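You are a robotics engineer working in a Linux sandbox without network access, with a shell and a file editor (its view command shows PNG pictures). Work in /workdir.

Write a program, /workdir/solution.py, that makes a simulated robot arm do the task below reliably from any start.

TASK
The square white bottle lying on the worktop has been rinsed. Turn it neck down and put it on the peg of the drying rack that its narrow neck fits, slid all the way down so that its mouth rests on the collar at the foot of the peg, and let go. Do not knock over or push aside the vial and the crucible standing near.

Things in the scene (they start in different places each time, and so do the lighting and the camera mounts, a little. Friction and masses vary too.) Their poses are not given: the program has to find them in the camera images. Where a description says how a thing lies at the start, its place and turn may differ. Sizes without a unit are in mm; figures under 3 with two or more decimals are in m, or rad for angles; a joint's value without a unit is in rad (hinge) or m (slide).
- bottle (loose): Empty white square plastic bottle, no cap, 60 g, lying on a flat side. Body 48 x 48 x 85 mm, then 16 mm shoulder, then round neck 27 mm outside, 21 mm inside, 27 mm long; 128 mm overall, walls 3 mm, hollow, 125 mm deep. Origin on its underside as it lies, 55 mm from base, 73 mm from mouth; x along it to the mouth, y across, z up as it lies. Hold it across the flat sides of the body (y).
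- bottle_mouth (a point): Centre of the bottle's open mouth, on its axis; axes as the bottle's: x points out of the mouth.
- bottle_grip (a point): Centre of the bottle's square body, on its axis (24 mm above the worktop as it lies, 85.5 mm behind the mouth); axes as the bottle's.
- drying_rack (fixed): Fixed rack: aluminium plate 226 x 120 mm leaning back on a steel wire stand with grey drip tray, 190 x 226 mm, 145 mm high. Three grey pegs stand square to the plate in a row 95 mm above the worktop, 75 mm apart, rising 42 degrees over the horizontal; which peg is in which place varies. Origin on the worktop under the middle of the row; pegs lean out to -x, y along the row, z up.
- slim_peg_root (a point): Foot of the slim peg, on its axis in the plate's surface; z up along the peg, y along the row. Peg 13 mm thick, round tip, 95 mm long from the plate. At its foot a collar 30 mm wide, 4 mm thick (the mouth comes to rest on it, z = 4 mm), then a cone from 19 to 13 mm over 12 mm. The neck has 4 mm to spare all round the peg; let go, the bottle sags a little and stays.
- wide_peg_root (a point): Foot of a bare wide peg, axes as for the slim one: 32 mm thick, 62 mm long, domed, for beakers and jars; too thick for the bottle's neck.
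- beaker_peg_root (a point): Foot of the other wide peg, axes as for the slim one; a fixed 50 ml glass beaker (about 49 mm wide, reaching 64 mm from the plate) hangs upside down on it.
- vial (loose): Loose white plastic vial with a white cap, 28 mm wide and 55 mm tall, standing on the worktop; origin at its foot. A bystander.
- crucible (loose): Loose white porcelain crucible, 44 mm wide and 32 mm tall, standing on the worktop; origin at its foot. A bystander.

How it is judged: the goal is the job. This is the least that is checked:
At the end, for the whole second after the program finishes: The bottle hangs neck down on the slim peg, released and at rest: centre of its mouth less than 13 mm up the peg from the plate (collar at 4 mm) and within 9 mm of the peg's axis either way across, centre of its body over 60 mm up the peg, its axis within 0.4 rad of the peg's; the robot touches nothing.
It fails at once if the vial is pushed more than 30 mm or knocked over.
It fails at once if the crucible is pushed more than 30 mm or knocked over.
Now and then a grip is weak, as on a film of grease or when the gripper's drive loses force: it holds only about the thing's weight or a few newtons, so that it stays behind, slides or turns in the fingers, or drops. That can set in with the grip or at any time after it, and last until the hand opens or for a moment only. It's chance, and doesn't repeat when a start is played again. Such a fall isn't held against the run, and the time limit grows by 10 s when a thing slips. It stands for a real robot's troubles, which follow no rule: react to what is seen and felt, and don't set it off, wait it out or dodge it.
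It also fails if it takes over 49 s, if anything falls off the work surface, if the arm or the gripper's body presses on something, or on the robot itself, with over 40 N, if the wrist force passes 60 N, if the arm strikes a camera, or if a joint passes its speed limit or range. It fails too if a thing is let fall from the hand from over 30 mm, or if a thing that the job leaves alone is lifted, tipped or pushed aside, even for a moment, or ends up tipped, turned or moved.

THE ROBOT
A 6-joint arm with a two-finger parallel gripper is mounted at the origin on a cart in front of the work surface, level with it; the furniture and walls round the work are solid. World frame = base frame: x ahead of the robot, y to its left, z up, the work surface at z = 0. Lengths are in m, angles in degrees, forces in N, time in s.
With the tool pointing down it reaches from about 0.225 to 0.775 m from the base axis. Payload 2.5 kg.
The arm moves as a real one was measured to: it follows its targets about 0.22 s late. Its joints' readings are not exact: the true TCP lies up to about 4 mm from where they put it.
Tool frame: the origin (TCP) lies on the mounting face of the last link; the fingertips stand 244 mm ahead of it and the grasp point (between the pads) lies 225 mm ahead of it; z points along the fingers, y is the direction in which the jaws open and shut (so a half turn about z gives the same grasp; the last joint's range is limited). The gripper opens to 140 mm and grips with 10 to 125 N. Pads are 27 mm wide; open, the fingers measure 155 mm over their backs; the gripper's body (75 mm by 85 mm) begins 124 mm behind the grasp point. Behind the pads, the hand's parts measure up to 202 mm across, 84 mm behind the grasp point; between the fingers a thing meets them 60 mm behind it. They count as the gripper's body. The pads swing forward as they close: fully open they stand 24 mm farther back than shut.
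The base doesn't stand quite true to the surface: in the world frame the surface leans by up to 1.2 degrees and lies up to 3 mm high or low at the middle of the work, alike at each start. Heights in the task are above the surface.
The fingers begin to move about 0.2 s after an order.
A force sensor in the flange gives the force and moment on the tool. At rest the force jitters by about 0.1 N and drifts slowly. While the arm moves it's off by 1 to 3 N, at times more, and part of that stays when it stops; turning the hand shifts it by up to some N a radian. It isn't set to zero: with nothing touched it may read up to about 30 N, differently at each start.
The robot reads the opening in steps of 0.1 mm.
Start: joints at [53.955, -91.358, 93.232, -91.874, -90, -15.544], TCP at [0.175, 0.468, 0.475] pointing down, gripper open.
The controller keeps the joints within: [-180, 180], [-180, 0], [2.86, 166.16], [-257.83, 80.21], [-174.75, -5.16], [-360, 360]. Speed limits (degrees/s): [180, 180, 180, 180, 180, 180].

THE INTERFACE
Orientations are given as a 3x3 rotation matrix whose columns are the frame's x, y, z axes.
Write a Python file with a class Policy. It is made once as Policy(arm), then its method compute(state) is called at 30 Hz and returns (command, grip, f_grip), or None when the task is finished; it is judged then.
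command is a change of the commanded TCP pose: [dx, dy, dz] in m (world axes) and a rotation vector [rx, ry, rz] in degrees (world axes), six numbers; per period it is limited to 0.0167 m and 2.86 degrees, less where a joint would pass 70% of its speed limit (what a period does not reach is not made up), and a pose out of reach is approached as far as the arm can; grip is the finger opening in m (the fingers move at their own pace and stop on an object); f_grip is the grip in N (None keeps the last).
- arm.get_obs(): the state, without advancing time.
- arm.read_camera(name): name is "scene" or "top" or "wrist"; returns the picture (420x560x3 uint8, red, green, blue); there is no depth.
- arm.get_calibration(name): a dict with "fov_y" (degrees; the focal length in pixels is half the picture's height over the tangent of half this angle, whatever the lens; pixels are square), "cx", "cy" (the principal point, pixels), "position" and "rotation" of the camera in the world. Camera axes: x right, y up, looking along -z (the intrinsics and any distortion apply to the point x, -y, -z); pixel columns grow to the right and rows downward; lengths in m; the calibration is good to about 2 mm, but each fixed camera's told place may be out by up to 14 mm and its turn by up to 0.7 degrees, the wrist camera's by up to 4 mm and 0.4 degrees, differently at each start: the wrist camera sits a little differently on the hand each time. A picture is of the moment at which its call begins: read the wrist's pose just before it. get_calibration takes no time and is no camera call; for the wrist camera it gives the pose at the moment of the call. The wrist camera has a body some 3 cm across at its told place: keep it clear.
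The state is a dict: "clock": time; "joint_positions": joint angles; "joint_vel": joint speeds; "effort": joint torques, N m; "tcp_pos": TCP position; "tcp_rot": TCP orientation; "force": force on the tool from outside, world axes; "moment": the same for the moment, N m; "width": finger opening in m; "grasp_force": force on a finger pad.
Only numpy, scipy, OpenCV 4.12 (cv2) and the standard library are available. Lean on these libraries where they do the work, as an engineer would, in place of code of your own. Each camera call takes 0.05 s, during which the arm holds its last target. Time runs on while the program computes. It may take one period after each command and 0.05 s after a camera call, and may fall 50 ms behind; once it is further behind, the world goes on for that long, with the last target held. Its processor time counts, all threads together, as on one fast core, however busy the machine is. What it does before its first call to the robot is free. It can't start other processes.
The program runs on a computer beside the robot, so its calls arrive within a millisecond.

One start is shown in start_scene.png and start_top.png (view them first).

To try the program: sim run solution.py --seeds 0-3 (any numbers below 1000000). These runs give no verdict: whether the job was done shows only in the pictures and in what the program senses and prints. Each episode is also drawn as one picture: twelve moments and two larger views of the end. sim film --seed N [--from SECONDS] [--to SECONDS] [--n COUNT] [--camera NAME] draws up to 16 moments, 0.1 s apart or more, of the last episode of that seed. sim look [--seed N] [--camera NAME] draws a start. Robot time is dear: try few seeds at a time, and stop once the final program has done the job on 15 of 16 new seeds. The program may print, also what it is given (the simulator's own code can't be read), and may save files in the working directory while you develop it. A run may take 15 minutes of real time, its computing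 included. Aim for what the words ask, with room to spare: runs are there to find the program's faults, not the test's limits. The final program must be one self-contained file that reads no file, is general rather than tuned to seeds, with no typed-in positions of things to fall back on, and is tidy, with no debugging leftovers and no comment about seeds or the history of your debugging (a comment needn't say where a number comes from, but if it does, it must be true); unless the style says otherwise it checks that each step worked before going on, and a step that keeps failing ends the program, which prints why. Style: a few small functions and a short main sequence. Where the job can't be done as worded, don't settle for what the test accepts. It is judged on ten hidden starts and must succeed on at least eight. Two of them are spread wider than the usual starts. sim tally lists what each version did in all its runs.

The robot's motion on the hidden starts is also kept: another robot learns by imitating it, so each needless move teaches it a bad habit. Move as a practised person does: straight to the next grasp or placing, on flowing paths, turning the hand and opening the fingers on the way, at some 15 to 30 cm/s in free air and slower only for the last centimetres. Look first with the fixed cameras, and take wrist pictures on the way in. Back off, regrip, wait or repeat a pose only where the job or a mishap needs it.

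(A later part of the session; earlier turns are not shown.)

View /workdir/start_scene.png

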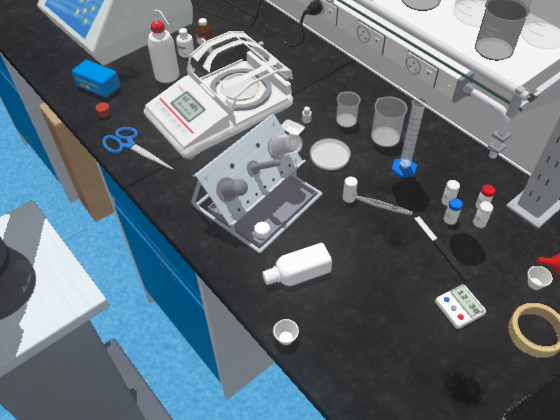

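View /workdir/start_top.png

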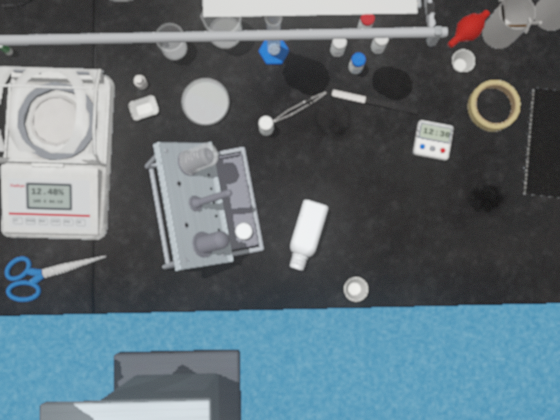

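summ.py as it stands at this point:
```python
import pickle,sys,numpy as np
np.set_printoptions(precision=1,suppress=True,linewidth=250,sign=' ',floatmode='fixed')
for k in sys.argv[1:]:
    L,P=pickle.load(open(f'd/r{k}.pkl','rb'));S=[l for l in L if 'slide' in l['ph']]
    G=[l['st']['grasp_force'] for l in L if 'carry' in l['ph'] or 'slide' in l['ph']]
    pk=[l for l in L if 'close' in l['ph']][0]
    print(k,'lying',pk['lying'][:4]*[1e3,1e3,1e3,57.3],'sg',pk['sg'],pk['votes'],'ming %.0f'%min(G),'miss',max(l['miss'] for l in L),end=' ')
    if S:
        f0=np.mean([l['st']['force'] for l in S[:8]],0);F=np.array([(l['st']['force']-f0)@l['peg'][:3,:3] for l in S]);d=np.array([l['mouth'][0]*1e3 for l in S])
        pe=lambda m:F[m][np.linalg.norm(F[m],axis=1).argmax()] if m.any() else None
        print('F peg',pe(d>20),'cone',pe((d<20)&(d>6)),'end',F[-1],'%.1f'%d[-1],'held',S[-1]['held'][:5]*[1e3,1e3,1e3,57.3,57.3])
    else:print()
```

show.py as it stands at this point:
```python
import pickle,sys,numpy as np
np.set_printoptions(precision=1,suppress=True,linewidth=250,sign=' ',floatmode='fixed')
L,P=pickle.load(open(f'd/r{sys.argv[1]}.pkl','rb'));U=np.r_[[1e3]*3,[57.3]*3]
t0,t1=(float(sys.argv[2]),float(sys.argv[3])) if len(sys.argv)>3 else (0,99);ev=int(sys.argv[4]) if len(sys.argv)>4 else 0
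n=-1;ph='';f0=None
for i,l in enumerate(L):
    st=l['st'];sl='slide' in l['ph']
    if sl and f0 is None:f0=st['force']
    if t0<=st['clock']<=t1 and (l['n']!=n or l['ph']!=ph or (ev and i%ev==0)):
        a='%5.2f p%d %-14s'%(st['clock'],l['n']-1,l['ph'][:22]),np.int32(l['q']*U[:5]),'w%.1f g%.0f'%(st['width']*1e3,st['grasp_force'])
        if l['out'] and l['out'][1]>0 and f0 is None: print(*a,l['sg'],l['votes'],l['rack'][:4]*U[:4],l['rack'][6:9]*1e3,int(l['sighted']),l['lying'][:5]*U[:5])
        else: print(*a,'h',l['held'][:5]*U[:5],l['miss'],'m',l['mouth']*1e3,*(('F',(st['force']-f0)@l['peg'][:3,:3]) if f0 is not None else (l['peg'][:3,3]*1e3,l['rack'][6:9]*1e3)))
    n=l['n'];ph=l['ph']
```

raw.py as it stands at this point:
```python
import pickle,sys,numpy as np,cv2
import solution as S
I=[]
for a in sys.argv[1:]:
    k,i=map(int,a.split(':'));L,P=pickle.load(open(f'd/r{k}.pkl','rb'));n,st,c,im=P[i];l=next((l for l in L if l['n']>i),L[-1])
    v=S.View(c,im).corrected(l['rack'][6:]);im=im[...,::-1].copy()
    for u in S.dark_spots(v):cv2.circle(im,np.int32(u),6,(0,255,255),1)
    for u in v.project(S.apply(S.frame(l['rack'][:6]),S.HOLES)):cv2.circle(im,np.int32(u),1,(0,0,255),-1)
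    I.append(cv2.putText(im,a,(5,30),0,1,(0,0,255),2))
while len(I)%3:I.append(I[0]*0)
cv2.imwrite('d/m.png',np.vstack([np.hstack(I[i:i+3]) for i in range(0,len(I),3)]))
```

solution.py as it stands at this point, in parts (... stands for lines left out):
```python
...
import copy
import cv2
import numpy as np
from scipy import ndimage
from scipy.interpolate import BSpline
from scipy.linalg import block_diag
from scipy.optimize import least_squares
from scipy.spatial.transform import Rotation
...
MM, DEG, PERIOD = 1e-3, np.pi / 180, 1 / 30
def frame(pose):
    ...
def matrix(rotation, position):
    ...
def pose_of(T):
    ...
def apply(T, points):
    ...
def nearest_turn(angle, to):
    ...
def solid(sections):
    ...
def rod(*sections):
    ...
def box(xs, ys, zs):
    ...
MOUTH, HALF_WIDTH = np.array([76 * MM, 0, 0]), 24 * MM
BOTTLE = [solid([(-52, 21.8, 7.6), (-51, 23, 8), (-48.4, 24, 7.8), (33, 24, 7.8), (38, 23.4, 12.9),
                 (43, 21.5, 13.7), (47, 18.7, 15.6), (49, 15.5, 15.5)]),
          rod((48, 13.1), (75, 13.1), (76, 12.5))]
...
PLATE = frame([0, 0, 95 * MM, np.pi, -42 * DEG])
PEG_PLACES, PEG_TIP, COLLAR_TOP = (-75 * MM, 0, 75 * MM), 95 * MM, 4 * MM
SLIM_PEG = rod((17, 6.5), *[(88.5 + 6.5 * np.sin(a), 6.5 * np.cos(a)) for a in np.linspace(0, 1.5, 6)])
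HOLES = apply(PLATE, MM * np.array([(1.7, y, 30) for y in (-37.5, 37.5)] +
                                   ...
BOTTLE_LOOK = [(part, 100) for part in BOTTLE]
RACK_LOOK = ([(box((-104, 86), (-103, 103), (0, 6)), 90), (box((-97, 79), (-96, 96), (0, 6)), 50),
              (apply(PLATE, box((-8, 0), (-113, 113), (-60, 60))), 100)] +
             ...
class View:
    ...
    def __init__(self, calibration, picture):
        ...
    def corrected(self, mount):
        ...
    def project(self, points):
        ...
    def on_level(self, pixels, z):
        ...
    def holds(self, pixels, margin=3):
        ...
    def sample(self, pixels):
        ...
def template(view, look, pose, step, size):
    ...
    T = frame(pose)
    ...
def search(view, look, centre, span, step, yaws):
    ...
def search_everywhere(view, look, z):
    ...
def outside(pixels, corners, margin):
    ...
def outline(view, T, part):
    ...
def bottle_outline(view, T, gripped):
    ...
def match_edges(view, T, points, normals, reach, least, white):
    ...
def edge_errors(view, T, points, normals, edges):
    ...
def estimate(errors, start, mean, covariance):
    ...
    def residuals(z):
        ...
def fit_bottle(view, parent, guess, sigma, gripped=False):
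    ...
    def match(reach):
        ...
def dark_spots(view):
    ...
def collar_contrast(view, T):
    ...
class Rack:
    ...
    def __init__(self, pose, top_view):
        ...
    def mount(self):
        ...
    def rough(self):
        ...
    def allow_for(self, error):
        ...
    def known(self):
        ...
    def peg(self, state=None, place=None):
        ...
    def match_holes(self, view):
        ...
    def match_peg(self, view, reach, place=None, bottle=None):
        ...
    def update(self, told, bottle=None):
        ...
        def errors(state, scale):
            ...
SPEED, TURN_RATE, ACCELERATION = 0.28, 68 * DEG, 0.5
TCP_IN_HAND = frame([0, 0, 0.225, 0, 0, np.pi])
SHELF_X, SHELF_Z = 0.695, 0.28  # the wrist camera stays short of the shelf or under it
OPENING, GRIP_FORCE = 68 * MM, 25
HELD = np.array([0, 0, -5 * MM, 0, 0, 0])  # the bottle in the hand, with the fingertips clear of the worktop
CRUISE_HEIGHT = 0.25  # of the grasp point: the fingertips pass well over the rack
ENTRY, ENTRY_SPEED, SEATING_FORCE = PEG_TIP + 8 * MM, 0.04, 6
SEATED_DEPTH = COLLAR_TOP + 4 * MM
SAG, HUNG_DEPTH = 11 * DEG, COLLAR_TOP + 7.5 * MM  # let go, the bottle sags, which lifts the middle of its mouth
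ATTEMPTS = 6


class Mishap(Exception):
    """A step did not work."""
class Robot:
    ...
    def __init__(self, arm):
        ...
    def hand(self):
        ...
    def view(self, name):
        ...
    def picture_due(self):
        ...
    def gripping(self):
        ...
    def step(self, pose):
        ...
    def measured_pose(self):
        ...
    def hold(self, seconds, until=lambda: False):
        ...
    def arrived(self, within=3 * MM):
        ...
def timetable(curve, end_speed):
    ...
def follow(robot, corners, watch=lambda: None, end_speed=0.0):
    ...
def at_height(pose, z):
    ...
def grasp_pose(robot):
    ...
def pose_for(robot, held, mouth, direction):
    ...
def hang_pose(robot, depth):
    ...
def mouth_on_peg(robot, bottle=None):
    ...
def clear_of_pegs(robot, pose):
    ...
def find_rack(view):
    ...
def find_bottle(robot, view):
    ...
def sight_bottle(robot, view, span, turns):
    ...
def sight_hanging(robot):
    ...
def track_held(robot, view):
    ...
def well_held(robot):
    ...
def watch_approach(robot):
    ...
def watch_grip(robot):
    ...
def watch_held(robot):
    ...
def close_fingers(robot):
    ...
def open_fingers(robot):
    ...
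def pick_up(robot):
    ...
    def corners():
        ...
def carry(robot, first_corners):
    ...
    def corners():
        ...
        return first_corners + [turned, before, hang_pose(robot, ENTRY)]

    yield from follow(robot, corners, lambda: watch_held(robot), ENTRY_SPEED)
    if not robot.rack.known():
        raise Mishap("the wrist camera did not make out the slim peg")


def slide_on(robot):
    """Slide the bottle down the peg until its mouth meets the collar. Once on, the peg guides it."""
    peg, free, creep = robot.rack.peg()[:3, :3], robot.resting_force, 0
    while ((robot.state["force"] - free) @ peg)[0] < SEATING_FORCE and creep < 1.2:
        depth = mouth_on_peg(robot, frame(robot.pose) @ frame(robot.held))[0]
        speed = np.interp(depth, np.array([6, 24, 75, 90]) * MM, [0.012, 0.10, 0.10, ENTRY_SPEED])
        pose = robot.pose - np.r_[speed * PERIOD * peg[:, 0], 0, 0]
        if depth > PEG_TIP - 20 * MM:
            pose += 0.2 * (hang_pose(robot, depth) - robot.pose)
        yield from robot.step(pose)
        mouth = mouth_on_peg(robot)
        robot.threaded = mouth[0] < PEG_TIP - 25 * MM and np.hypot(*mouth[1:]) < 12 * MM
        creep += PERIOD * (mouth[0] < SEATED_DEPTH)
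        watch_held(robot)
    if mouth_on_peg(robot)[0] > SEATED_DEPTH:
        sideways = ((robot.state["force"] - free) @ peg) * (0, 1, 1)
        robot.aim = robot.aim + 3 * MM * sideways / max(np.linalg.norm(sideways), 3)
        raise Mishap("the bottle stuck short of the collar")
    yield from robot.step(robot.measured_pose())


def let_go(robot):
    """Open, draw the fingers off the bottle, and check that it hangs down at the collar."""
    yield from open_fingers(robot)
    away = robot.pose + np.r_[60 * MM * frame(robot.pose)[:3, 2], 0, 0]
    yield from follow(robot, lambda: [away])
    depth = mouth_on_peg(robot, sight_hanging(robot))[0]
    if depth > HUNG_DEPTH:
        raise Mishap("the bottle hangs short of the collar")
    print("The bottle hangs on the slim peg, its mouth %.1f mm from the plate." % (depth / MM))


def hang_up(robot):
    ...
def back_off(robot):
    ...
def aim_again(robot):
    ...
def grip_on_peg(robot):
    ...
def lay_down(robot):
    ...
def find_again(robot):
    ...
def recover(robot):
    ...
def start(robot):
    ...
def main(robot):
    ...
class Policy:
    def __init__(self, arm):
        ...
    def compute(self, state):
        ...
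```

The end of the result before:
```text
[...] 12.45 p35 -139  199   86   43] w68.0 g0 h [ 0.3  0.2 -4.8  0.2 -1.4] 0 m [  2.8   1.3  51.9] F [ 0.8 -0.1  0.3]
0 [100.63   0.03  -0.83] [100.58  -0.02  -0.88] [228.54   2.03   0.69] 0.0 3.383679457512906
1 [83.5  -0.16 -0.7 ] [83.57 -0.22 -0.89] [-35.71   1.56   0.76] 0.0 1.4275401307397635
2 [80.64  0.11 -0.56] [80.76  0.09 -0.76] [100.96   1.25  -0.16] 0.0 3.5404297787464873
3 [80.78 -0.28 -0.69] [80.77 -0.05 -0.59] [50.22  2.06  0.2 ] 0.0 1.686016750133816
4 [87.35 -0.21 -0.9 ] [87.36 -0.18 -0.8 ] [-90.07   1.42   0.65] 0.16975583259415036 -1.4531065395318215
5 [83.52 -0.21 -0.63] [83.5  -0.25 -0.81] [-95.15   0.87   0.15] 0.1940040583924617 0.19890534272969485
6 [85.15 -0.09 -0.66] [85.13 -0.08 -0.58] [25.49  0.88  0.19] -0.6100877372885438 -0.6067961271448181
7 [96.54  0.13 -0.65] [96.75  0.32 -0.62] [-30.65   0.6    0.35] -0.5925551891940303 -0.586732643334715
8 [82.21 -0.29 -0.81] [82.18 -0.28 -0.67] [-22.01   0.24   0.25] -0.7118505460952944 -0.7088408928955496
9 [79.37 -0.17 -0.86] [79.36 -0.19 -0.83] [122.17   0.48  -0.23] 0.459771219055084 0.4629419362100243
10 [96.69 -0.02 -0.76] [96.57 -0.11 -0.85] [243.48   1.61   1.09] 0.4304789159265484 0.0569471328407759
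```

```bash
cd /workdir; python3 - <<'E'
s=open('solution.py').read()
def cut(a,b,new):
    global s
    i=s.index(a);j=s.index(b,i);s=s[:i]+new+s[j:]
cut("def slide_on","def let_go",'''def slide_on(robot):
    """Slide the bottle down the peg, giving way sideways, until its mouth meets the collar."""
    peg, free, creep = robot.rack.peg()[:3, :3], robot.resting_force, 0
    while True:
        force = (robot.state["force"] - free) @ peg
        rub = np.hypot(*force[1:])
        sideways = force * (0, 1, 1) / max(rub, 2)
        if force[0] > SEATING_FORCE + 0.7 * rub or rub > 15 or creep > 1.2:
            break
        depth = mouth_on_peg(robot, frame(robot.pose) @ frame(robot.held))[0]
        speed = np.interp(depth, np.array([6, 24, 75, 90]) * MM, [0.012, 0.10, 0.10, ENTRY_SPEED])
        give = sideways * max(rub - 2, 0) * COMPLIANCE * PERIOD
        robot.aim = robot.aim + give
        pose = robot.pose + np.r_[peg @ (give - (speed * PERIOD, 0, 0)), 0, 0]
        if not robot.threaded:
            pose += 0.2 * (hang_pose(robot, depth) - robot.pose)
        yield from robot.step(pose)
        mouth = mouth_on_peg(robot)
        robot.threaded |= mouth[0] < PEG_TIP - 20 * MM
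        creep += PERIOD * (mouth[0] < SEATED_DEPTH)
        watch_held(robot)
    if mouth_on_peg(robot)[0] > SEATED_DEPTH:
        robot.aim = robot.aim + 3 * MM * sideways
        raise Mishap("the bottle stuck short of the collar")
    yield from robot.step(robot.measured_pose())


''')
s=s.replace("SEATED_DEPTH = COLLAR","COMPLIANCE = 0.7 * MM  # per second and newton of side force from the peg\nSEATED_DEPTH = COLLAR")
open('solution.py','w').write(s)
E
sed -n '/--- motion/,$p' solution.py; cat solution.py wrap.txt > dev.py; sim run dev.py --seeds 9,12,13,14,15,16,17,18
```

```text
# ---------------------------------------------------------------- motion

SPEED, TURN_RATE, ACCELERATION = 0.28, 68 * DEG, 0.5
TCP_IN_HAND = frame([0, 0, 0.225, 0, 0, np.pi])
SHELF_X, SHELF_Z = 0.695, 0.28  # the wrist camera stays short of the shelf or under it
OPENING, GRIP_FORCE = 68 * MM, 25
HELD = np.array([0, 0, -5 * MM, 0, 0, 0])  # the bottle in the hand, with the fingertips clear of the worktop
CRUISE_HEIGHT = 0.25  # of the grasp point: the fingertips pass well over the rack
ENTRY, ENTRY_SPEED, SEATING_FORCE = PEG_TIP + 8 * MM, 0.04, 6
COMPLIANCE = 0.7 * MM  # per second and newton of side force from the peg
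SEATED_DEPTH = COLLAR_TOP + 4 * MM
SAG, HUNG_DEPTH = 11 * DEG, COLLAR_TOP + 7.5 * MM  # let go, the bottle sags, which lifts the middle of its mouth
ATTEMPTS = 6


class Mishap(Exception):
    """A step did not work."""


class Robot:
    """The arm, and what is known of the rack and the bottle."""

    def __init__(self, arm):
        self.arm, self.state = arm, arm.get_obs()
        self.target = self.hand()
        self.pose = pose_of(self.target)[:5]
        self.camera = apply(np.linalg.inv(self.target), arm.get_calibration("wrist")["position"])
        self.opening, self.resting_force, self.last_picture = self.state["width"], self.state["force"], -1
        self.rack = None
        self.lying, self.sighted = None, False  # the bottle on the worktop; whether the wrist camera saw it there
        self.held, self.misses = HELD, 0  # the bottle in the hand; pictures in a row that did not show it there
        self.gripped_along, self.first_pitch = None, None  # the hand's level heading and the pitch seen at the grip
        self.threaded, self.aim = False, np.zeros(3)  # whether the neck is on the peg; felt correction to the aim

    def hand(self):
        """The measured frame of the hand."""
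        return matrix(self.state["tcp_rot"], self.state["tcp_pos"]) @ np.linalg.inv(TCP_IN_HAND)

    def view(self, name):
        self.state = self.arm.get_obs()
        self.last_picture = self.state["clock"]
        return View(self.arm.get_calibration(name), self.arm.read_camera(name))

    def picture_due(self):
        return self.state["clock"] > self.last_picture + 0.22

    def gripping(self):
        return self.opening == 0 and self.state["width"] > 20 * MM

    def step(self, pose):
        """Command the hand one period's way towards a pose."""
        self.pose = np.array(pose)
        x, _, z = apply(frame(pose), self.camera)
        self.pose[0] -= max(0, x - SHELF_X - max(0, SHELF_Z - z))
        now, goal = self.target @ TCP_IN_HAND, frame(self.pose) @ TCP_IN_HAND
        shift = goal[:3, 3] - now[:3, 3]
        turn = Rotation.from_matrix(goal[:3, :3] @ now[:3, :3].T).as_rotvec()
        scale = max(1, np.linalg.norm(shift) / 0.016, np.linalg.norm(turn) / (2.85 * DEG))
        shift, turn = shift / scale, turn / scale
        self.target = (matrix(Rotation.from_rotvec(turn).as_matrix() @ now[:3, :3], now[:3, 3] + shift)
                       @ np.linalg.inv(TCP_IN_HAND))
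        self.resting_force = self.resting_force + 0.04 * (self.state["force"] - self.resting_force)
        yield np.r_[shift, turn / DEG], self.opening, GRIP_FORCE

    def measured_pose(self):
        pose = pose_of(self.hand())[:5]
        pose[3] = nearest_turn(pose[3], self.pose[3])
        return pose

    def hold(self, seconds, until=lambda: False):
        """Keep the target until something holds or the time is over; tell whether it holds."""
        end = self.state["clock"] + seconds
        while not until() and self.state["clock"] < end:
            yield from self.step(self.pose)
        return until()

    def arrived(self, within=3 * MM):
        return np.linalg.norm(self.hand()[:3, 3] - self.pose[:3]) < within


def timetable(curve, end_speed):
    """Times and curve parameters that keep to the speed and turn limits, with smooth ends."""
    u = np.linspace(0, 1, 200)
    poses = curve(u)
    d = np.diff(poses, axis=0)
    wrist_turn = d[:, 3] - np.diff(np.arctan2(poses[:, 1], poses[:, 0]))
    turn = np.maximum(np.hypot(d[:, 3], d[:, 4]), 0.7 * np.abs(wrist_turn))
    length = np.maximum(np.linalg.norm(d[:, :3], axis=1), turn * SPEED / TURN_RATE) + 1e-7
    run = np.cumsum(length) - length / 2
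    speed = np.sqrt(np.minimum(2 * ACCELERATION * run, end_speed ** 2 + ACCELERATION * (length.sum() - run)))
    return np.r_[0, np.cumsum(length / np.minimum(speed, SPEED))], u


def follow(robot, corners, watch=lambda: None, end_speed=0.0):
    """Flow from here along the rounded line through corners(), which may shift as watch() learns more."""
    start = robot.pose
    points = np.vstack([start, corners()])
    degree = min(2, len(points) - 1)
    knots = np.r_[[0] * degree, np.linspace(0, 1, len(points) - degree + 1), [1] * degree]
    times, u = timetable(BSpline(knots, points, degree), end_speed)
    t = due = PERIOD
    while t < times[-1]:
        points[1:] += 0.2 * (np.array(corners()) - points[1:])
        clock = robot.state["clock"]
        yield from robot.step(BSpline(knots, points, degree)(np.interp(t, times, u)))
        due += min(robot.state["clock"] - clock, 3 * PERIOD)  # time spent on a picture is made up gradually
        t = min(due, t + 1.25 * PERIOD)
        if np.linalg.norm(robot.state["force"] - robot.resting_force) > 15:
            raise Mishap("bumped into something")
        watch()
    yield from robot.step(points[-1])


def at_height(pose, z):
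    return np.r_[pose[:2], z, pose[3:]]


# ---------------------------------------------------------------- where things are

def grasp_pose(robot):
    return np.r_[robot.lying[:3] - HELD[:3], robot.lying[3], 0]


def pose_for(robot, held, mouth, direction):
    """The hand's pose that puts a bottle held like this with its mouth at a point, pointing in a direction."""
    axis = frame(held)[:3, 0]
    pitch = np.arctan2(axis[2], axis[0]) - np.arcsin(direction[2] / np.hypot(axis[0], axis[2]))
    tilted = apply(frame([0, 0, 0, 0, pitch]), axis)
    yaw = nearest_turn(np.arctan2(direction[1], direction[0]) - np.arctan2(tilted[1], tilted[0]), robot.rack.state[3])
    return np.r_[mouth - apply(frame([0, 0, 0, yaw, pitch]) @ frame(held), MOUTH), yaw, pitch]


def hang_pose(robot, depth):
    """The hand's pose that has the held bottle in line with the slim peg, its mouth at depth from the plate."""
    peg = robot.rack.peg()
    return pose_for(robot, robot.held, apply(peg, robot.aim + (depth, 0, 0)), -peg[:3, 0])


def mouth_on_peg(robot, bottle=None):
    """Where the mouth is in the slim peg's frame; by default that of the held bottle."""
    bottle = robot.hand() @ frame(robot.held) if bottle is None else bottle
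    return apply(np.linalg.inv(robot.rack.peg()) @ bottle, MOUTH)


def clear_of_pegs(robot, pose):
    """The pose, moved out from the rack if need be so that a held bottle can turn there."""
    out = -frame(robot.rack.state[:6])[:2, 0]
    return pose + np.r_[max(0, 0.18 - (pose[:2] - robot.rack.state[:2]) @ out) * out, 0, 0, 0]


def find_rack(view):
    pose, score = search_everywhere(view, RACK_LOOK, 0)
    if score < 0.45:
        raise Mishap("the rack is not to be seen")
    return Rack(pose, view)


def find_bottle(robot, view):
    pose, score = search_everywhere(view, BOTTLE_LOOK, HALF_WIDTH)
    if score < 0.65:
        raise Mishap("no bottle is to be seen lying on the worktop")
    pose[3] = nearest_turn(pose[3], robot.rack.state[3] - 10 * DEG)
    robot.lying, robot.sighted = pose, False


def sight_bottle(robot, view, span, turns):
    """Measure the lying bottle in a wrist picture, searching round its last place if it is not just there."""
    guess, sigma = np.r_[robot.lying[:4], 0, 0], (15, 15, 5, 8, 1.5, 1)
    pose, support = fit_bottle(view, np.eye(4), guess, sigma)
    if support < 0.75:
        guess, _ = search(view, BOTTLE_LOOK, guess[:3], span, 5 * MM, guess[3] + np.array(turns) * DEG)
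        pose, support = max((pose, support), fit_bottle(view, np.eye(4), guess, sigma), key=lambda fit: fit[1])
    robot.sighted = support > 0.6
    if robot.sighted:
        robot.lying = pose


def sight_hanging(robot):
    """The frame of the bottle as it hangs on the slim peg."""
    view, peg = robot.view("wrist").corrected(robot.rack.mount), robot.rack.peg()
    for depth in np.arange(7, 85, 9) * MM:
        guess = peg @ frame([depth, 0, -1 * MM, np.pi, -SAG]) @ frame(-MOUTH)
        pose, support = fit_bottle(view, guess, np.zeros(6), (8, 5, 2, 5, 0.3, 8))
        if support > 0.65:
            return guess @ frame(pose)
    robot.threaded = False
    raise Mishap("the bottle is not on the peg")


def track_held(robot, view):
    """Measure the bottle in the hand.

    The outline tells changes of pitch better than the pitch itself, which at the grip is the worktop's.
    """
    trial, spread = ((0, 4), (20, 12), (-15, 12))[min(robot.misses, 2)]
    guess = np.r_[robot.held[:3], 0, robot.held[4] + trial * DEG, 0]
    pose, support = fit_bottle(view, robot.hand(), guess, (5, 3, 5, 0.5, spread, 0.5), True)
    robot.misses = 0 if support > 0.55 else robot.misses + 1
    if robot.misses:
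        return
    if robot.first_pitch is None:
        robot.first_pitch = np.clip(pose[4], -2 * DEG, 3.5 * DEG)
    turned = pose[4] - robot.first_pitch
    pitch = frame(robot.rack.state[:6])[:3, 2] @ robot.gripped_along + (turned if abs(turned) > 1.6 * DEG else 0)
    robot.held, _ = fit_bottle(view, robot.hand(), np.r_[pose[:3], 0, pitch, 0], (3, 3, 3, 0.5, 0.01, 0.5), True)


def well_held(robot):
    """Whether the bottle still sits in the fingers so that it can be hung up."""
    x, _, z, _, pitch, _ = robot.held
    aimable = robot.misses < 3 and -12 * DEG < pitch < 40 * DEG
    return abs(x) < 22 * MM and abs(z) < 24 * MM and (aimable or robot.threaded)


def watch_approach(robot):
    """Take wrist pictures of the rack and the bottle as they come into sight."""
    hand = robot.hand()[:3, 3]
    to_rack, to_bottle = (np.linalg.norm(hand[:2] - p[:2]) for p in (robot.rack.state, robot.lying))
    if robot.picture_due() and min(to_rack, to_bottle) < 0.27 and hand[2] > 0.06:
        told = robot.view("wrist")
        if to_bottle < 0.14:
            before = robot.lying
            sight_bottle(robot, told.corrected(robot.rack.mount), 40 * MM, (-6, 0, 6))
            if robot.sighted:
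                robot.rack.allow_for(robot.lying[:2] - before[:2])
        if hand[2] > 0.14:
            robot.rack.update(told)
    if robot.pose[2] < 0.08 and not robot.sighted:
        raise Mishap("the wrist camera did not make out the bottle")


def watch_grip(robot):
    if not robot.gripping():
        raise Mishap("the bottle slipped out of the fingers")


def watch_held(robot):
    """Keep measuring the held bottle and the rack, and notice a slip that the hand cannot make up for."""
    watch_grip(robot)
    if robot.picture_due():
        told = robot.view("wrist")
        track_held(robot, told.corrected(robot.rack.mount))
        if mouth_on_peg(robot)[0] > PEG_TIP and robot.hand()[2, 3] > 0.12 and not robot.misses:
            robot.rack.update(told, robot.hand() @ frame(robot.held))
        if not well_held(robot):
            raise Mishap("the bottle slipped in the fingers")


# ---------------------------------------------------------------- the steps

def close_fingers(robot):
    yield from robot.hold(1, robot.arrived)
    robot.opening, robot.held, robot.misses = 0, HELD, 0
    robot.gripped_along, robot.first_pitch = frame([0, 0, 0, robot.pose[3]])[:3, 0], None
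    yield from robot.hold(0.8, lambda: robot.state["grasp_force"] > GRIP_FORCE / 2 or not robot.gripping())
    if abs(robot.state["width"] - 2 * HALF_WIDTH) > 7 * MM or robot.state["grasp_force"] < GRIP_FORCE / 2:
        raise Mishap("no firm grip across the bottle's sides")


def open_fingers(robot):
    robot.opening = OPENING
    if not (yield from robot.hold(1.5, lambda: robot.state["width"] > OPENING - 8 * MM)):
        raise Mishap("the fingers do not open")


def pick_up(robot):
    """Go over to the lying bottle, turning the hand on the way, and grip it."""
    start = robot.pose
    shift, turn = np.linalg.norm(robot.lying[:2] - start[:2]), abs(robot.lying[3] - start[3])
    astride = shift < 6 * MM and turn < 8 * DEG
    height = start[2] if astride else 0.12 if start[2] < 0.10 and shift < 0.06 else CRUISE_HEIGHT

    def corners():
        grasp = grasp_pose(robot)
        above = at_height(grasp, height)
        way = [above, at_height(grasp, min(height, grasp[2] + 20 * MM)), grasp]
        if height > start[2] + 0.02:
            return [at_height(start, height)] + way
        return [above + (start - above) * 0.26 / shift] + way if shift > 0.3 else way

    robot.opening = OPENING
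    yield from follow(robot, corners, lambda: watch_approach(robot))
    yield from close_fingers(robot)


def carry(robot, first_corners):
    """Turn the bottle clear of the pegs and tilt it into line with the slim one, arriving still in motion."""
    def corners():
        before = hang_pose(robot, ENTRY + 25 * MM)
        turned = clear_of_pegs(robot, np.r_[before[:4], 0.2 * before[4]])
        return first_corners + [turned, before, hang_pose(robot, ENTRY)]

    yield from follow(robot, corners, lambda: watch_held(robot), ENTRY_SPEED)
    if not robot.rack.known():
        raise Mishap("the wrist camera did not make out the slim peg")


def slide_on(robot):
    """Slide the bottle down the peg, giving way sideways, until its mouth meets the collar."""
    peg, free, creep = robot.rack.peg()[:3, :3], robot.resting_force, 0
    while True:
        force = (robot.state["force"] - free) @ peg
        rub = np.hypot(*force[1:])
        sideways = force * (0, 1, 1) / max(rub, 2)
        if force[0] > SEATING_FORCE + 0.7 * rub or rub > 15 or creep > 1.2:
            break
        depth = mouth_on_peg(robot, frame(robot.pose) @ frame(robot.held))[0]
        speed = np.interp(depth, np.array([6, 24, 75, 90]) * MM, [0.012, 0.10, 0.10, ENTRY_SPEED])
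        give = sideways * max(rub - 2, 0) * COMPLIANCE * PERIOD
        robot.aim = robot.aim + give
        pose = robot.pose + np.r_[peg @ (give - (speed * PERIOD, 0, 0)), 0, 0]
        if not robot.threaded:
            pose += 0.2 * (hang_pose(robot, depth) - robot.pose)
        yield from robot.step(pose)
        mouth = mouth_on_peg(robot)
        robot.threaded |= mouth[0] < PEG_TIP - 20 * MM
        creep += PERIOD * (mouth[0] < SEATED_DEPTH)
        watch_held(robot)
    if mouth_on_peg(robot)[0] > SEATED_DEPTH:
        robot.aim = robot.aim + 3 * MM * sideways
        raise Mishap("the bottle stuck short of the collar")
    yield from robot.step(robot.measured_pose())


def let_go(robot):
    """Open, draw the fingers off the bottle, and check that it hangs down at the collar."""
    yield from open_fingers(robot)
    away = robot.pose + np.r_[60 * MM * frame(robot.pose)[:3, 2], 0, 0]
    yield from follow(robot, lambda: [away])
    depth = mouth_on_peg(robot, sight_hanging(robot))[0]
    if depth > HUNG_DEPTH:
        raise Mishap("the bottle hangs short of the collar")
    print("The bottle hangs on the slim peg, its mouth %.1f mm from the plate." % (depth / MM))


def hang_up(robot):
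    yield from pick_up(robot)
    yield from carry(robot, [at_height(robot.pose, 0.07), clear_of_pegs(robot, at_height(robot.pose, 0.13))])
    yield from slide_on(robot)
    yield from let_go(robot)


# ---------------------------------------------------------------- after a mishap

def back_off(robot):
    """Draw the held bottle back along the peg, if its mouth is at the tip or on it."""
    mouth = mouth_on_peg(robot)
    if mouth[0] < ENTRY and np.hypot(*mouth[1:]) < 30 * MM:
        back = robot.pose + np.r_[(ENTRY + 15 * MM - mouth[0]) * robot.rack.peg()[:3, 0], 0, 0]
        yield from follow(robot, lambda: [back], lambda: watch_grip(robot))


def aim_again(robot):
    """Bring the held bottle to the peg's tip once more, by way of a look at the rack if that is in doubt."""
    if robot.rack.known():
        yield from follow(robot, lambda: [hang_pose(robot, ENTRY)], lambda: watch_held(robot), ENTRY_SPEED)
    else:
        yield from carry(robot, [np.r_[robot.pose[:2], CRUISE_HEIGHT + 0.03, robot.pose[3], -20 * DEG]])


def grip_on_peg(robot):
    bottle = sight_hanging(robot)
    grasp = pose_for(robot, HELD, apply(bottle, MOUTH), bottle[:3, 0])
    yield from follow(robot, lambda: [grasp])
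    yield from close_fingers(robot)


def lay_down(robot):
    """Put a badly held bottle back where it lay, as level as the hand can make it."""
    place = grasp_pose(robot)
    place[4] = -np.clip(robot.held[4], -20 * DEG, 20 * DEG)
    offset = apply(frame([0, 0, 0, *place[3:]]), robot.held[:3])
    place[:3] = robot.lying[:3] - np.r_[offset[:2], min(offset[2], HELD[2])]
    way = [at_height(place, max(place[2], min(robot.pose[2], 0.16))), place]
    if robot.pose[2] > 0.12:
        way.insert(0, clear_of_pegs(robot, robot.pose))
    yield from follow(robot, lambda: way, lambda: watch_grip(robot))
    yield from robot.hold(1, robot.arrived)


def find_again(robot):
    """Look for the bottle under the hand, or else with the top camera from over the rack."""
    sight_bottle(robot, robot.view("wrist").corrected(robot.rack.mount), 0.08, range(-180, 180, 12))
    if robot.sighted:
        robot.lying[3] = nearest_turn(robot.lying[3], robot.rack.state[3])
        return
    aside = np.r_[apply(frame(robot.rack.state[:4]), np.array([-0.05, 0, CRUISE_HEIGHT])), robot.rack.state[3], 0]
    way = [at_height(robot.pose, CRUISE_HEIGHT + 0.02), aside]
    yield from follow(robot, lambda: way)
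    yield from robot.hold(1, robot.arrived)
    find_bottle(robot, robot.view("top"))


def recover(robot):
    """Stop, and take the job up again from wherever the bottle now is."""
    yield from robot.step(robot.measured_pose())
    if robot.threaded:
        if robot.opening > 0:
            yield from grip_on_peg(robot)
            yield from slide_on(robot)
        return (yield from let_go(robot))
    if robot.gripping():
        yield from back_off(robot)
        if well_held(robot) and mouth_on_peg(robot)[2] > -30 * MM:
            yield from aim_again(robot)
            yield from slide_on(robot)
            return (yield from let_go(robot))
        yield from lay_down(robot)
    yield from open_fingers(robot)
    yield from find_again(robot)
    yield from hang_up(robot)


def start(robot):
    view = robot.view("top")
    robot.rack = find_rack(view)
    find_bottle(robot, view)
    yield from hang_up(robot)


def main(robot):
    for _ in range(ATTEMPTS):
        try:
            return (yield from (start if robot.lying is None else recover)(robot))
        except Mishap as mishap:
            print("At %.1f s: %s." % (robot.state["clock"], mishap))
    print("Giving up after %d attempts." % ATTEMPTS)


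class Policy:
    def __init__(self, arm):
        self.robot = Robot(arm)
        self.commands = main(self.robot)

    def compute(self, state):
        self.robot.state = state
        return next(self.commands, None)
seed 9: ran (14.32 s, 0.23 s of it while the program computed)
  peaks (forces smoothed over 0.04 s; joint_speed as a share of its limit): {'wrist_N': 9.09, 'joint_speed': 0.57}
  printed:
    The bottle hangs on the slim peg, its mouth 7.2 mm from the plate.
    log 15
seed 12: ran (13.38 s, 0.15 s of it while the program computed)
  peaks (forces smoothed over 0.04 s; joint_speed as a share of its limit): {'wrist_N': 14.73, 'joint_speed': 0.52}
  printed:
    The bottle hangs on the slim peg, its mouth 8.2 mm from the plate.
    log 11
seed 13: ran (13.33 s, 0.15 s of it while the program computed)
  peaks (forces smoothed over 0.04 s; joint_speed as a share of its limit): {'wrist_N': 13.61, 'joint_speed': 0.45}
  printed:
    The bottle hangs on the slim peg, its mouth 7.5 mm from the plate.
    log 13
seed 14: ran (12.16 s, 0.12 s of it while the program computed)
  peaks (forces smoothed over 0.04 s; joint_speed as a share of its limit): {'wrist_N': 11.21, 'joint_speed': 0.35}
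  printed:
    The bottle hangs on the slim peg, its mouth 7.4 mm from the plate.
    log 12
seed 15: ran (17.42 s, 0.08 s of it while the program computed)
  peaks (forces smoothed over 0.04 s; joint_speed as a share of its limit): {'wrist_N': 13.15, 'joint_speed': 0.38}
  printed:
    At 7.5 s: the wrist camera did not make out the slim peg.
    At 13.1 s: the bottle hangs short of the collar.
    The bottle hangs on the slim peg, its mouth 7.6 mm from the plate.
    log 17
seed 16: ran (12.87 s, 0.19 s of it while the program computed)
  peaks (forces smoothed over 0.04 s; joint_speed as a share of its limit): {'wrist_N': 9.03, 'joint_speed': 0.46}
  printed:
    The bottle hangs on the slim peg, its mouth 8.4 mm from the plate.
    log 16
seed 17: ran (12.28 s, 0.23 s of it while the program computed)
  peaks (forces smoothed over 0.04 s; joint_speed as a share of its limit): {'wrist_N': 11.49, 'joint_speed': 0.44}
  printed:
    The bottle hangs on the slim peg, its mouth 9.1 mm from the plate.
    log 14
seed 18: ran (12.02 s, 0.05 s of it while the program computed)
  peaks (forces smoothed over 0.04 s; joint_speed as a share of its limit): {'wrist_N': 8.8, 'joint_speed': 0.45}
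  printed:
    The bottle hangs on the slim peg, its mouth 8.9 mm from the plate.
    log 18
seed 9 drawn, picture: /workdir/pics/film_21_9.png
seed 12 drawn, picture: /workdir/pics/film_21_12.png
seed 13 drawn, picture: /workdir/pics/film_21_13.png
seed 14 drawn, picture: /workdir/pics/film_21_14.png
seed 15 drawn, picture: /workdir/pics/film_21_15.png
seed 16 drawn, picture: /workdir/pics/film_21_16.png
seed 17 drawn, picture: /workdir/pics/film_21_17.png
seed 18 drawn, picture: /workdir/pics/film_21_18.png
8 run
```

```bash
cd /workdir; python3 summ.py 11 12 13 14 15 16 17 18; python3 show.py 17 2 99 | cut -c1-10,32-200 | awk 'NR<36||NR%2'; python3 - <<'E'
import pickle
L,P=pickle.load(open('d/r17.pkl','rb'));print([(i,round(p[1]['clock'],1)) for i,p in enumerate(P) if p[1]['width']>.06])
print([(round(l['st']['clock'],1),l['sg'],l['votes'].round(1)) for l in L if 6<l['st']['clock']<10][::8])
E
python3 raw.py 17:3 17:4 17:5 17:6 17:7 17:16 17:17 17:18 17:19
```

View /workdir/d/m.png

```text
11 lying [ 495.2 -479.8   26.5  189.1] sg 6 [ 4.5  0.5  0.6] ming 25 miss 0 F peg [ 1.4  0.1 -0.3] cone [-0.1  0.3 -0.8] end [13.8 -3.3  1.8] 4.1 held [-1.1 -0.6 -5.8 -0.1  0.8]
12 lying [ 616.1 -296.7   27.0   75.5] sg 2 [-0.1  1.6  0.3] ming 5 miss 0 F peg [ 1.2  0.1  0.2] cone [ 0.4 -0.5  0.5] end [10.3 -0.6  0.2] 4.1 held [ 0.9 -1.2 -8.0 -0.1 -0.3]
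13 lying [ 591.1 -380.9   27.1  197.0] sg 5 [ 3.3  0.4  0.2] ming 25 miss 0 F peg [ 1.6  0.6 -0.1] cone [ 0.8 -0.1 -0.7] end [11.7 -2.6  0.6] 4.0 held [-0.4 -0.5 -5.1 -0.3  0.8]
14 lying [ 463.7 -377.3   25.7  119.8] sg 4 [ 0.2  0.2  1.7] ming 23 miss 0 F peg [ 0.1 -0.5 -1.6] cone [ 1.7 -0.5 -1.9] end [10.5 -2.7 -2.1] 4.1 held [-1.6 -0.3 -5.8 -0.2  0.4]
15 lying [ 427.0 -304.4   23.6  243.4] sg 2 [ 1.8  0.0  0.0] ming 12 miss 0 F peg [ 1.7  0.4  0.1] cone [ 0.3  0.5 -0.4] end [ 7.7 -1.0  0.8] 3.5 held [-7.8  0.8 -5.2 -0.1  0.5]
16 lying [ 461.7 -482.2   25.3  154.9] sg 4 [ 2.8  0.0  0.2] ming 25 miss 0 F peg [-0.4  0.9  0.1] cone [ 0.5 -0.2  0.8] end [ 7.4 -1.4  0.9] 4.2 held [ 1.3 -0.4 -5.7 -0.2  0.6]
17 lying [ 470.3 -415.4   26.2   28.9] sg 0 [ 0.1  0.4 -0.0] ming 24 miss 0 F peg [ 1.2 -0.1  0.4] cone [12.7 -0.7  3.9] end [12.7 -0.7  3.9] 6.7 held [ 5.0  3.8 -1.3 -2.7 -0.6]
18 lying [ 462.8 -394.3   25.5  126.8] sg 3 [ 0.3 -0.0  2.7] ming 23 miss 0 F peg [-0.0  0.4  1.1] cone [ 1.0  0.4  0.1] end [ 7.8 -1.9  1.5] 4.3 held [-1.0 -0.6 -4.3 -0.2  0.7]
 2.18 p2 s [350 -50 250  46   0] w68.0 g0 0 [ 0.1  0.4 -0.0] [509.9 -91.6   0.0  81.0] [ 0.0  0.0  0.0] 0 [ 473.4 -416.1   24.0   30.0    0.0]
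 2.43 p3 s [ 372 -116  250   43    0] w68.0 g0 0 [ 0.1  0.4 -0.0] [509.9 -91.6   0.0  81.0] [ 0.0  0.0  0.0] 0 [ 473.4 -416.1   24.0   30.0    0.0]
 2.68 p4 s [ 394 -183  250   40    0] w68.0 g0 0 [ 0.1  0.4 -0.0] [509.9 -91.6   0.0  81.0] [ 0.0  0.0  0.0] 0 [ 473.4 -416.1   24.0   30.0    0.0]
 2.93 p5 s [ 417 -249  250   37    0] w68.0 g0 0 [ 0.1  0.4 -0.0] [509.9 -91.6   0.0  81.0] [ 0.0  0.0  0.0] 0 [ 473.4 -416.1   24.0   30.0    0.0]
 3.18 p6 s [ 439 -315  249   34    0] w68.0 g0 0 [ 0.1  0.4 -0.0] [509.9 -91.6   0.0  81.0] [ 0.0  0.0  0.0] 0 [ 473.4 -416.1   24.0   30.0    0.0]
 3.43 p7 s [ 460 -378  229   31    0] w68.0 g0 0 [ 0.1  0.4 -0.0] [509.9 -91.6   0.0  81.0] [ 0.0  0.0  0.0] 0 [ 473.4 -416.1   24.0   30.0    0.0]
 3.68 p8 s [ 472 -415  173   29    0] w68.0 g0 0 [ 0.1  0.4 -0.0] [507.5 -96.3   0.0  81.0] [ 0.0  0.0  0.0] 1 [ 471.0 -420.7   23.6   28.7   -1.8]
 3.93 p9 s [ 471 -418  113   28    0] w68.0 g0 0 [ 0.1  0.4 -0.0] [507.5 -96.3   0.0  81.0] [ 0.0  0.0  0.0] 1 [ 470.1 -416.5   25.1   28.8    0.5]
 4.18 p10 / [ 470 -416   70   28    0] w68.0 g0 0 [ 0.1  0.4 -0.0] [507.5 -96.3   0.0  81.0] [ 0.0  0.0  0.0] 1 [ 470.0 -415.6   25.4   29.0    0.8]
 4.43 p11 / [ 470 -415   43   28    0] w68.0 g0 0 [ 0.1  0.4 -0.0] [507.5 -96.3   0.0  81.0] [ 0.0  0.0  0.0] 1 [ 470.3 -415.4   26.2   28.9    1.1]
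 4.78 p11 / [ 470 -415   31   28    0] w68.0 g0 0 [ 0.1  0.4 -0.0] [507.5 -96.3   0.0  81.0] [ 0.0  0.0  0.0] 1 [ 470.3 -415.4   26.2   28.9    1.1]
 5.25 p11 o [ 470 -415   31   28    0] w47.3 g25 h [ 0.0  0.0 -5.0  0.0  0.0] 0 m [ 158.0   73.1 -234.7] [507.5 -96.3  95.0] [ 0.0  0.0  0.0]
 5.28 p12 o [ 470 -415   33   28    0] w47.3 g27 h [ 0.8  3.2 -3.1 -0.4  0.0] 0 m [ 157.4   72.2 -231.5] [507.5 -96.3  95.0] [ 0.0  0.0  0.0]
 5.53 p13 o [ 470 -415   60   28    0] w47.3 g26 h [ 0.8  3.3 -3.1 -0.4  0.0] 0 m [ 158.9   71.9 -229.4] [507.5 -96.3  95.0] [ 0.0  0.0  0.0]
 5.78 p14 o [ 470 -410  117   30    0] w47.3 g26 h [ 0.8  3.2 -3.2 -0.4  0.0] 0 m [ 174.8   72.0 -211.9] [507.5 -96.3  95.0] [ 0.0  0.0  0.0]
 6.03 p15 o [ 474 -367  164   46    2] w47.3 g26 h [ 0.8  3.3 -3.3 -0.4  0.0] 0 m [ 201.8   69.5 -168.5] [507.5 -96.3  95.0] [ 0.0  0.0  0.0]
 6.28 p16 o [ 478 -321  199   63    6] w47.3 g26 h [ 0.8  3.3 -3.2 -0.4  0.0] 0 m [ 196.8   53.6 -102.1] [507.5 -96.3  95.0] [ 0.0  0.0  0.0]
 6.53 p17 o [ 482 -278  227   77   14] w47.3 g26 h [ 0.8  3.3 -3.3 -0.4  0.0] 0 m [178.3  30.8 -42.7] [507.5 -96.3  95.0] [ 0.0  0.0  0.0]
 6.78 p18 o [ 485 -257  234   81   27] w47.3 g26 h [ 0.8  3.3 -3.4 -0.4  0.0] 0 m [157.5   9.5  -0.4] [507.5 -96.3  95.0] [ 0.0  0.0  0.0]
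 7.03 p19 o [ 487 -245  231   81   36] w47.3 g26 h [ 0.8  3.3 -3.4 -0.4  0.0] 0 m [ 140.8    0.9    8.2] [507.5 -96.3  95.0] [ 0.0  0.0  0.0]
 7.28 p20 o [ 489 -230  221   81   41] w47.3 g26 h [ 0.8  3.3 -3.5 -0.4  0.0] 0 m [127.4  -0.2   3.6] [507.5 -96.3  95.0] [ 0.0  0.0  0.0]
 7.47 p20 -236  224   81   39] w47.3 g26 h [ 0.8  3.3 -3.5 -0.4  0.0] 0 m [114.8  -0.2   0.9] [507.5 -96.3  95.0] [ 0.0  0.0  0.0]
 7.50 p20 r [ 488 -236  224   81   39] w47.3 g26 h [ 0.8  3.3 -3.5 -0.4  0.0] 0 m [112.7  -0.2   0.7] [507.5 -96.3  95.0] [ 0.0  0.0  0.0]
 7.53 p21 r [ 488 -236  225   81   38] w47.3 g26 h [ 0.8  3.2 -3.8 -0.4  0.0] 0 m [110.8  -0.2   0.2] [507.5 -96.3  95.0] [ 0.0  0.0  0.0]
 7.78 p22 r [ 488 -236  231   81   31] w47.3 g26 h [ 0.8  3.3 -3.4 -0.4  0.0] 0 m [113.6  -0.3   2.9] [507.5 -96.3  95.0] [ 0.0  0.0  0.0]
 8.03 p23 r [ 488 -237  245   81   16] w47.3 g26 h [ 0.8  3.3 -3.5 -0.4  0.0] 0 m [119.3  -0.6  15.5] [507.5 -96.3  95.0] [ 0.0  0.0  0.0]
 8.28 p24 r [ 487 -240  259   81    0] w47.3 g26 h [ 0.8  3.3 -3.4 -0.4  0.0] 0 m [ 131.8    1.4   36.6] [506.7 -94.0  97.7] [ 0.2 -0.3  1.2]
 8.53 p25 r [ 482 -260  250   80    0] w47.3 g26 h [ 0.6  3.0 -4.9 -0.4  0.1] 0 m [ 151.1    2.8   65.0] [505.8 -95.7  97.3] [ 0.2 -0.7  2.9]
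 8.78 p26 r [ 478 -263  238   80   15] w47.3 g26 h [ 0.2  3.3 -6.7 -0.3 -0.6] 0 m [ 161.2    2.7   53.7] [505.2 -97.3  97.5] [ 0.1 -0.7  3.2]
 9.03 p27 r [ 479 -255  236   79   28] w47.3 g26 h [ 0.7  3.7 -6.3 -0.3 -0.8] 0 m [ 148.0    0.0   26.3] [505.0 -98.1  97.3] [ 0.0 -0.4  2.8]
 9.28 p28 r [ 481 -243  232   79   37] w47.3 g26 h [ 0.4  3.7 -6.0 -0.3 -0.7] 0 m [138.0  -0.7  11.7] [505.3 -97.2  96.4] [ 0.1 -0.5  3.6]
 9.53 p29 r [ 484 -228  221   79   42] w47.3 g26 h [ 0.4  3.6 -6.8 -0.3 -0.7] 0 m [125.6  -0.5   3.4] [505.3 -97.3  96.1] [ 0.1 -0.3  3.8]
 9.68 p29 4 -225  218   79   42] w47.3 g26 h [ 0.4  3.6 -6.8 -0.3 -0.7] 0 m [114.9  -0.4   0.8] F [ 0.0  0.0  0.0]
 9.78 p30 5 -222  216   79   42] w47.3 g26 h [ 0.2  3.6 -7.2 -0.3 -0.7] 0 m [109.2  -0.1  -0.1] F [ 0.3  0.8 -0.2]
10.03 p31 6 -216  211   79   42] w47.3 g26 h [ 0.0  3.8 -7.2 -0.3 -0.6] 0 m [99.2 -0.0 -0.1] F [ 0.9  1.0  0.7]
10.53 p33 1 -193  190   80   42] w47.3 g26 h [-0.1  4.0 -7.2 -0.3 -0.5] 0 m [79.9 -0.1 -0.1] F [ 1.1  0.2  0.5]
11.03 p35 6 -164  164   80   42] w47.3 g26 h [-0.2  4.0 -6.9 -0.4 -0.5] 0 m [ 42.4   0.1   0.3] F [-0.1  0.1  0.3]
11.53 p37 8 -153  155   80   42] w47.3 g26 h [-0.2  4.1 -6.9 -0.3 -0.5] 0 m [11.1 -0.0  0.3] F [ 0.5  0.3  0.6]
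12.03 p38 i [ 498 -153  154   79   42] w47.3 g26 h [-0.2  4.1 -6.8 -0.4 -0.5] 0 m [ 4.6  0.3  0.3] F [12.5 -3.1  2.6]
13.13 p39 -118  193   79   42] w68.0 g0 h [-0.2  4.1 -6.8 -0.4 -0.5] 0 m [  4.1   0.5  52.4] F [ 1.4  0.4  1.4]
14.13 p40 l [ 489 -168  145   78   30] w68.0 g0 h [-0.2  4.1 -6.8 -0.4 -0.5] 0 m [10.6 -3.9  3.9] F [ 0.3  0.8  1.0]
14.60 p41 0 -166  144   78   30] w48.4 g25 h [ 5.0  3.7 -1.1 -2.7 -0.6] 0 m [ 7.5 -0.4  5.3] F [ 0.7  1.9  4.2]
14.97 p42 i [ 490 -167  145   78   30] w48.4 g24 h [ 5.0  3.8 -1.3 -2.7 -0.6] 0 m [ 6.7 -0.1  5.0] F [ 14.3   0.6   4.1]
16.07 p43 -137  197   78   30] w68.0 g0 h [ 5.0  3.8 -1.3 -2.7 -0.6] 0 m [ 16.6   0.8  56.1] F [ 1.1  0.2  1.7]
[(0, 0.0), (1, 1.9), (2, 2.2), (3, 2.4), (4, 2.7), (5, 2.9), (6, 3.2), (7, 3.4), (8, 3.7), (9, 3.9), (10, 4.2), (11, 4.4), (39, 13.1), (40, 13.2), (43, 16.1)]
[(6.0, 0, array([ 0.1,  0.4, -0. ], dtype=float32)), (6.4, 0, array([ 0.1,  0.4, -0. ], dtype=float32)), (6.7, 0, array([ 0.1,  0.4, -0. ], dtype=float32)), (7.0, 0, array([ 0.1,  0.4, -0. ], dtype=float32)), (7.4, 0, array([ 0.1,  0.4, -0. ], dtype=float32)), (7.7, 0, array([ 0.1,  0.4, -0. ], dtype=float32)), (8.0, 0, array([ 0.1,  0.4, -0. ], dtype=float32)), (8.4, 1, array([ 0.2,  1. , -0. ], dtype=float32)), (8.7, 2, array([0.3, 2. , 0. ], dtype=float32)), (9.0, 4, array([0.4, 3.6, 0. ], dtype=float32)), (9.4, 5, array([0.5, 4. , 0. ], dtype=float32)), (9.7, 6, array([0.5, 4.4, 0. ], dtype=float32))]
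```

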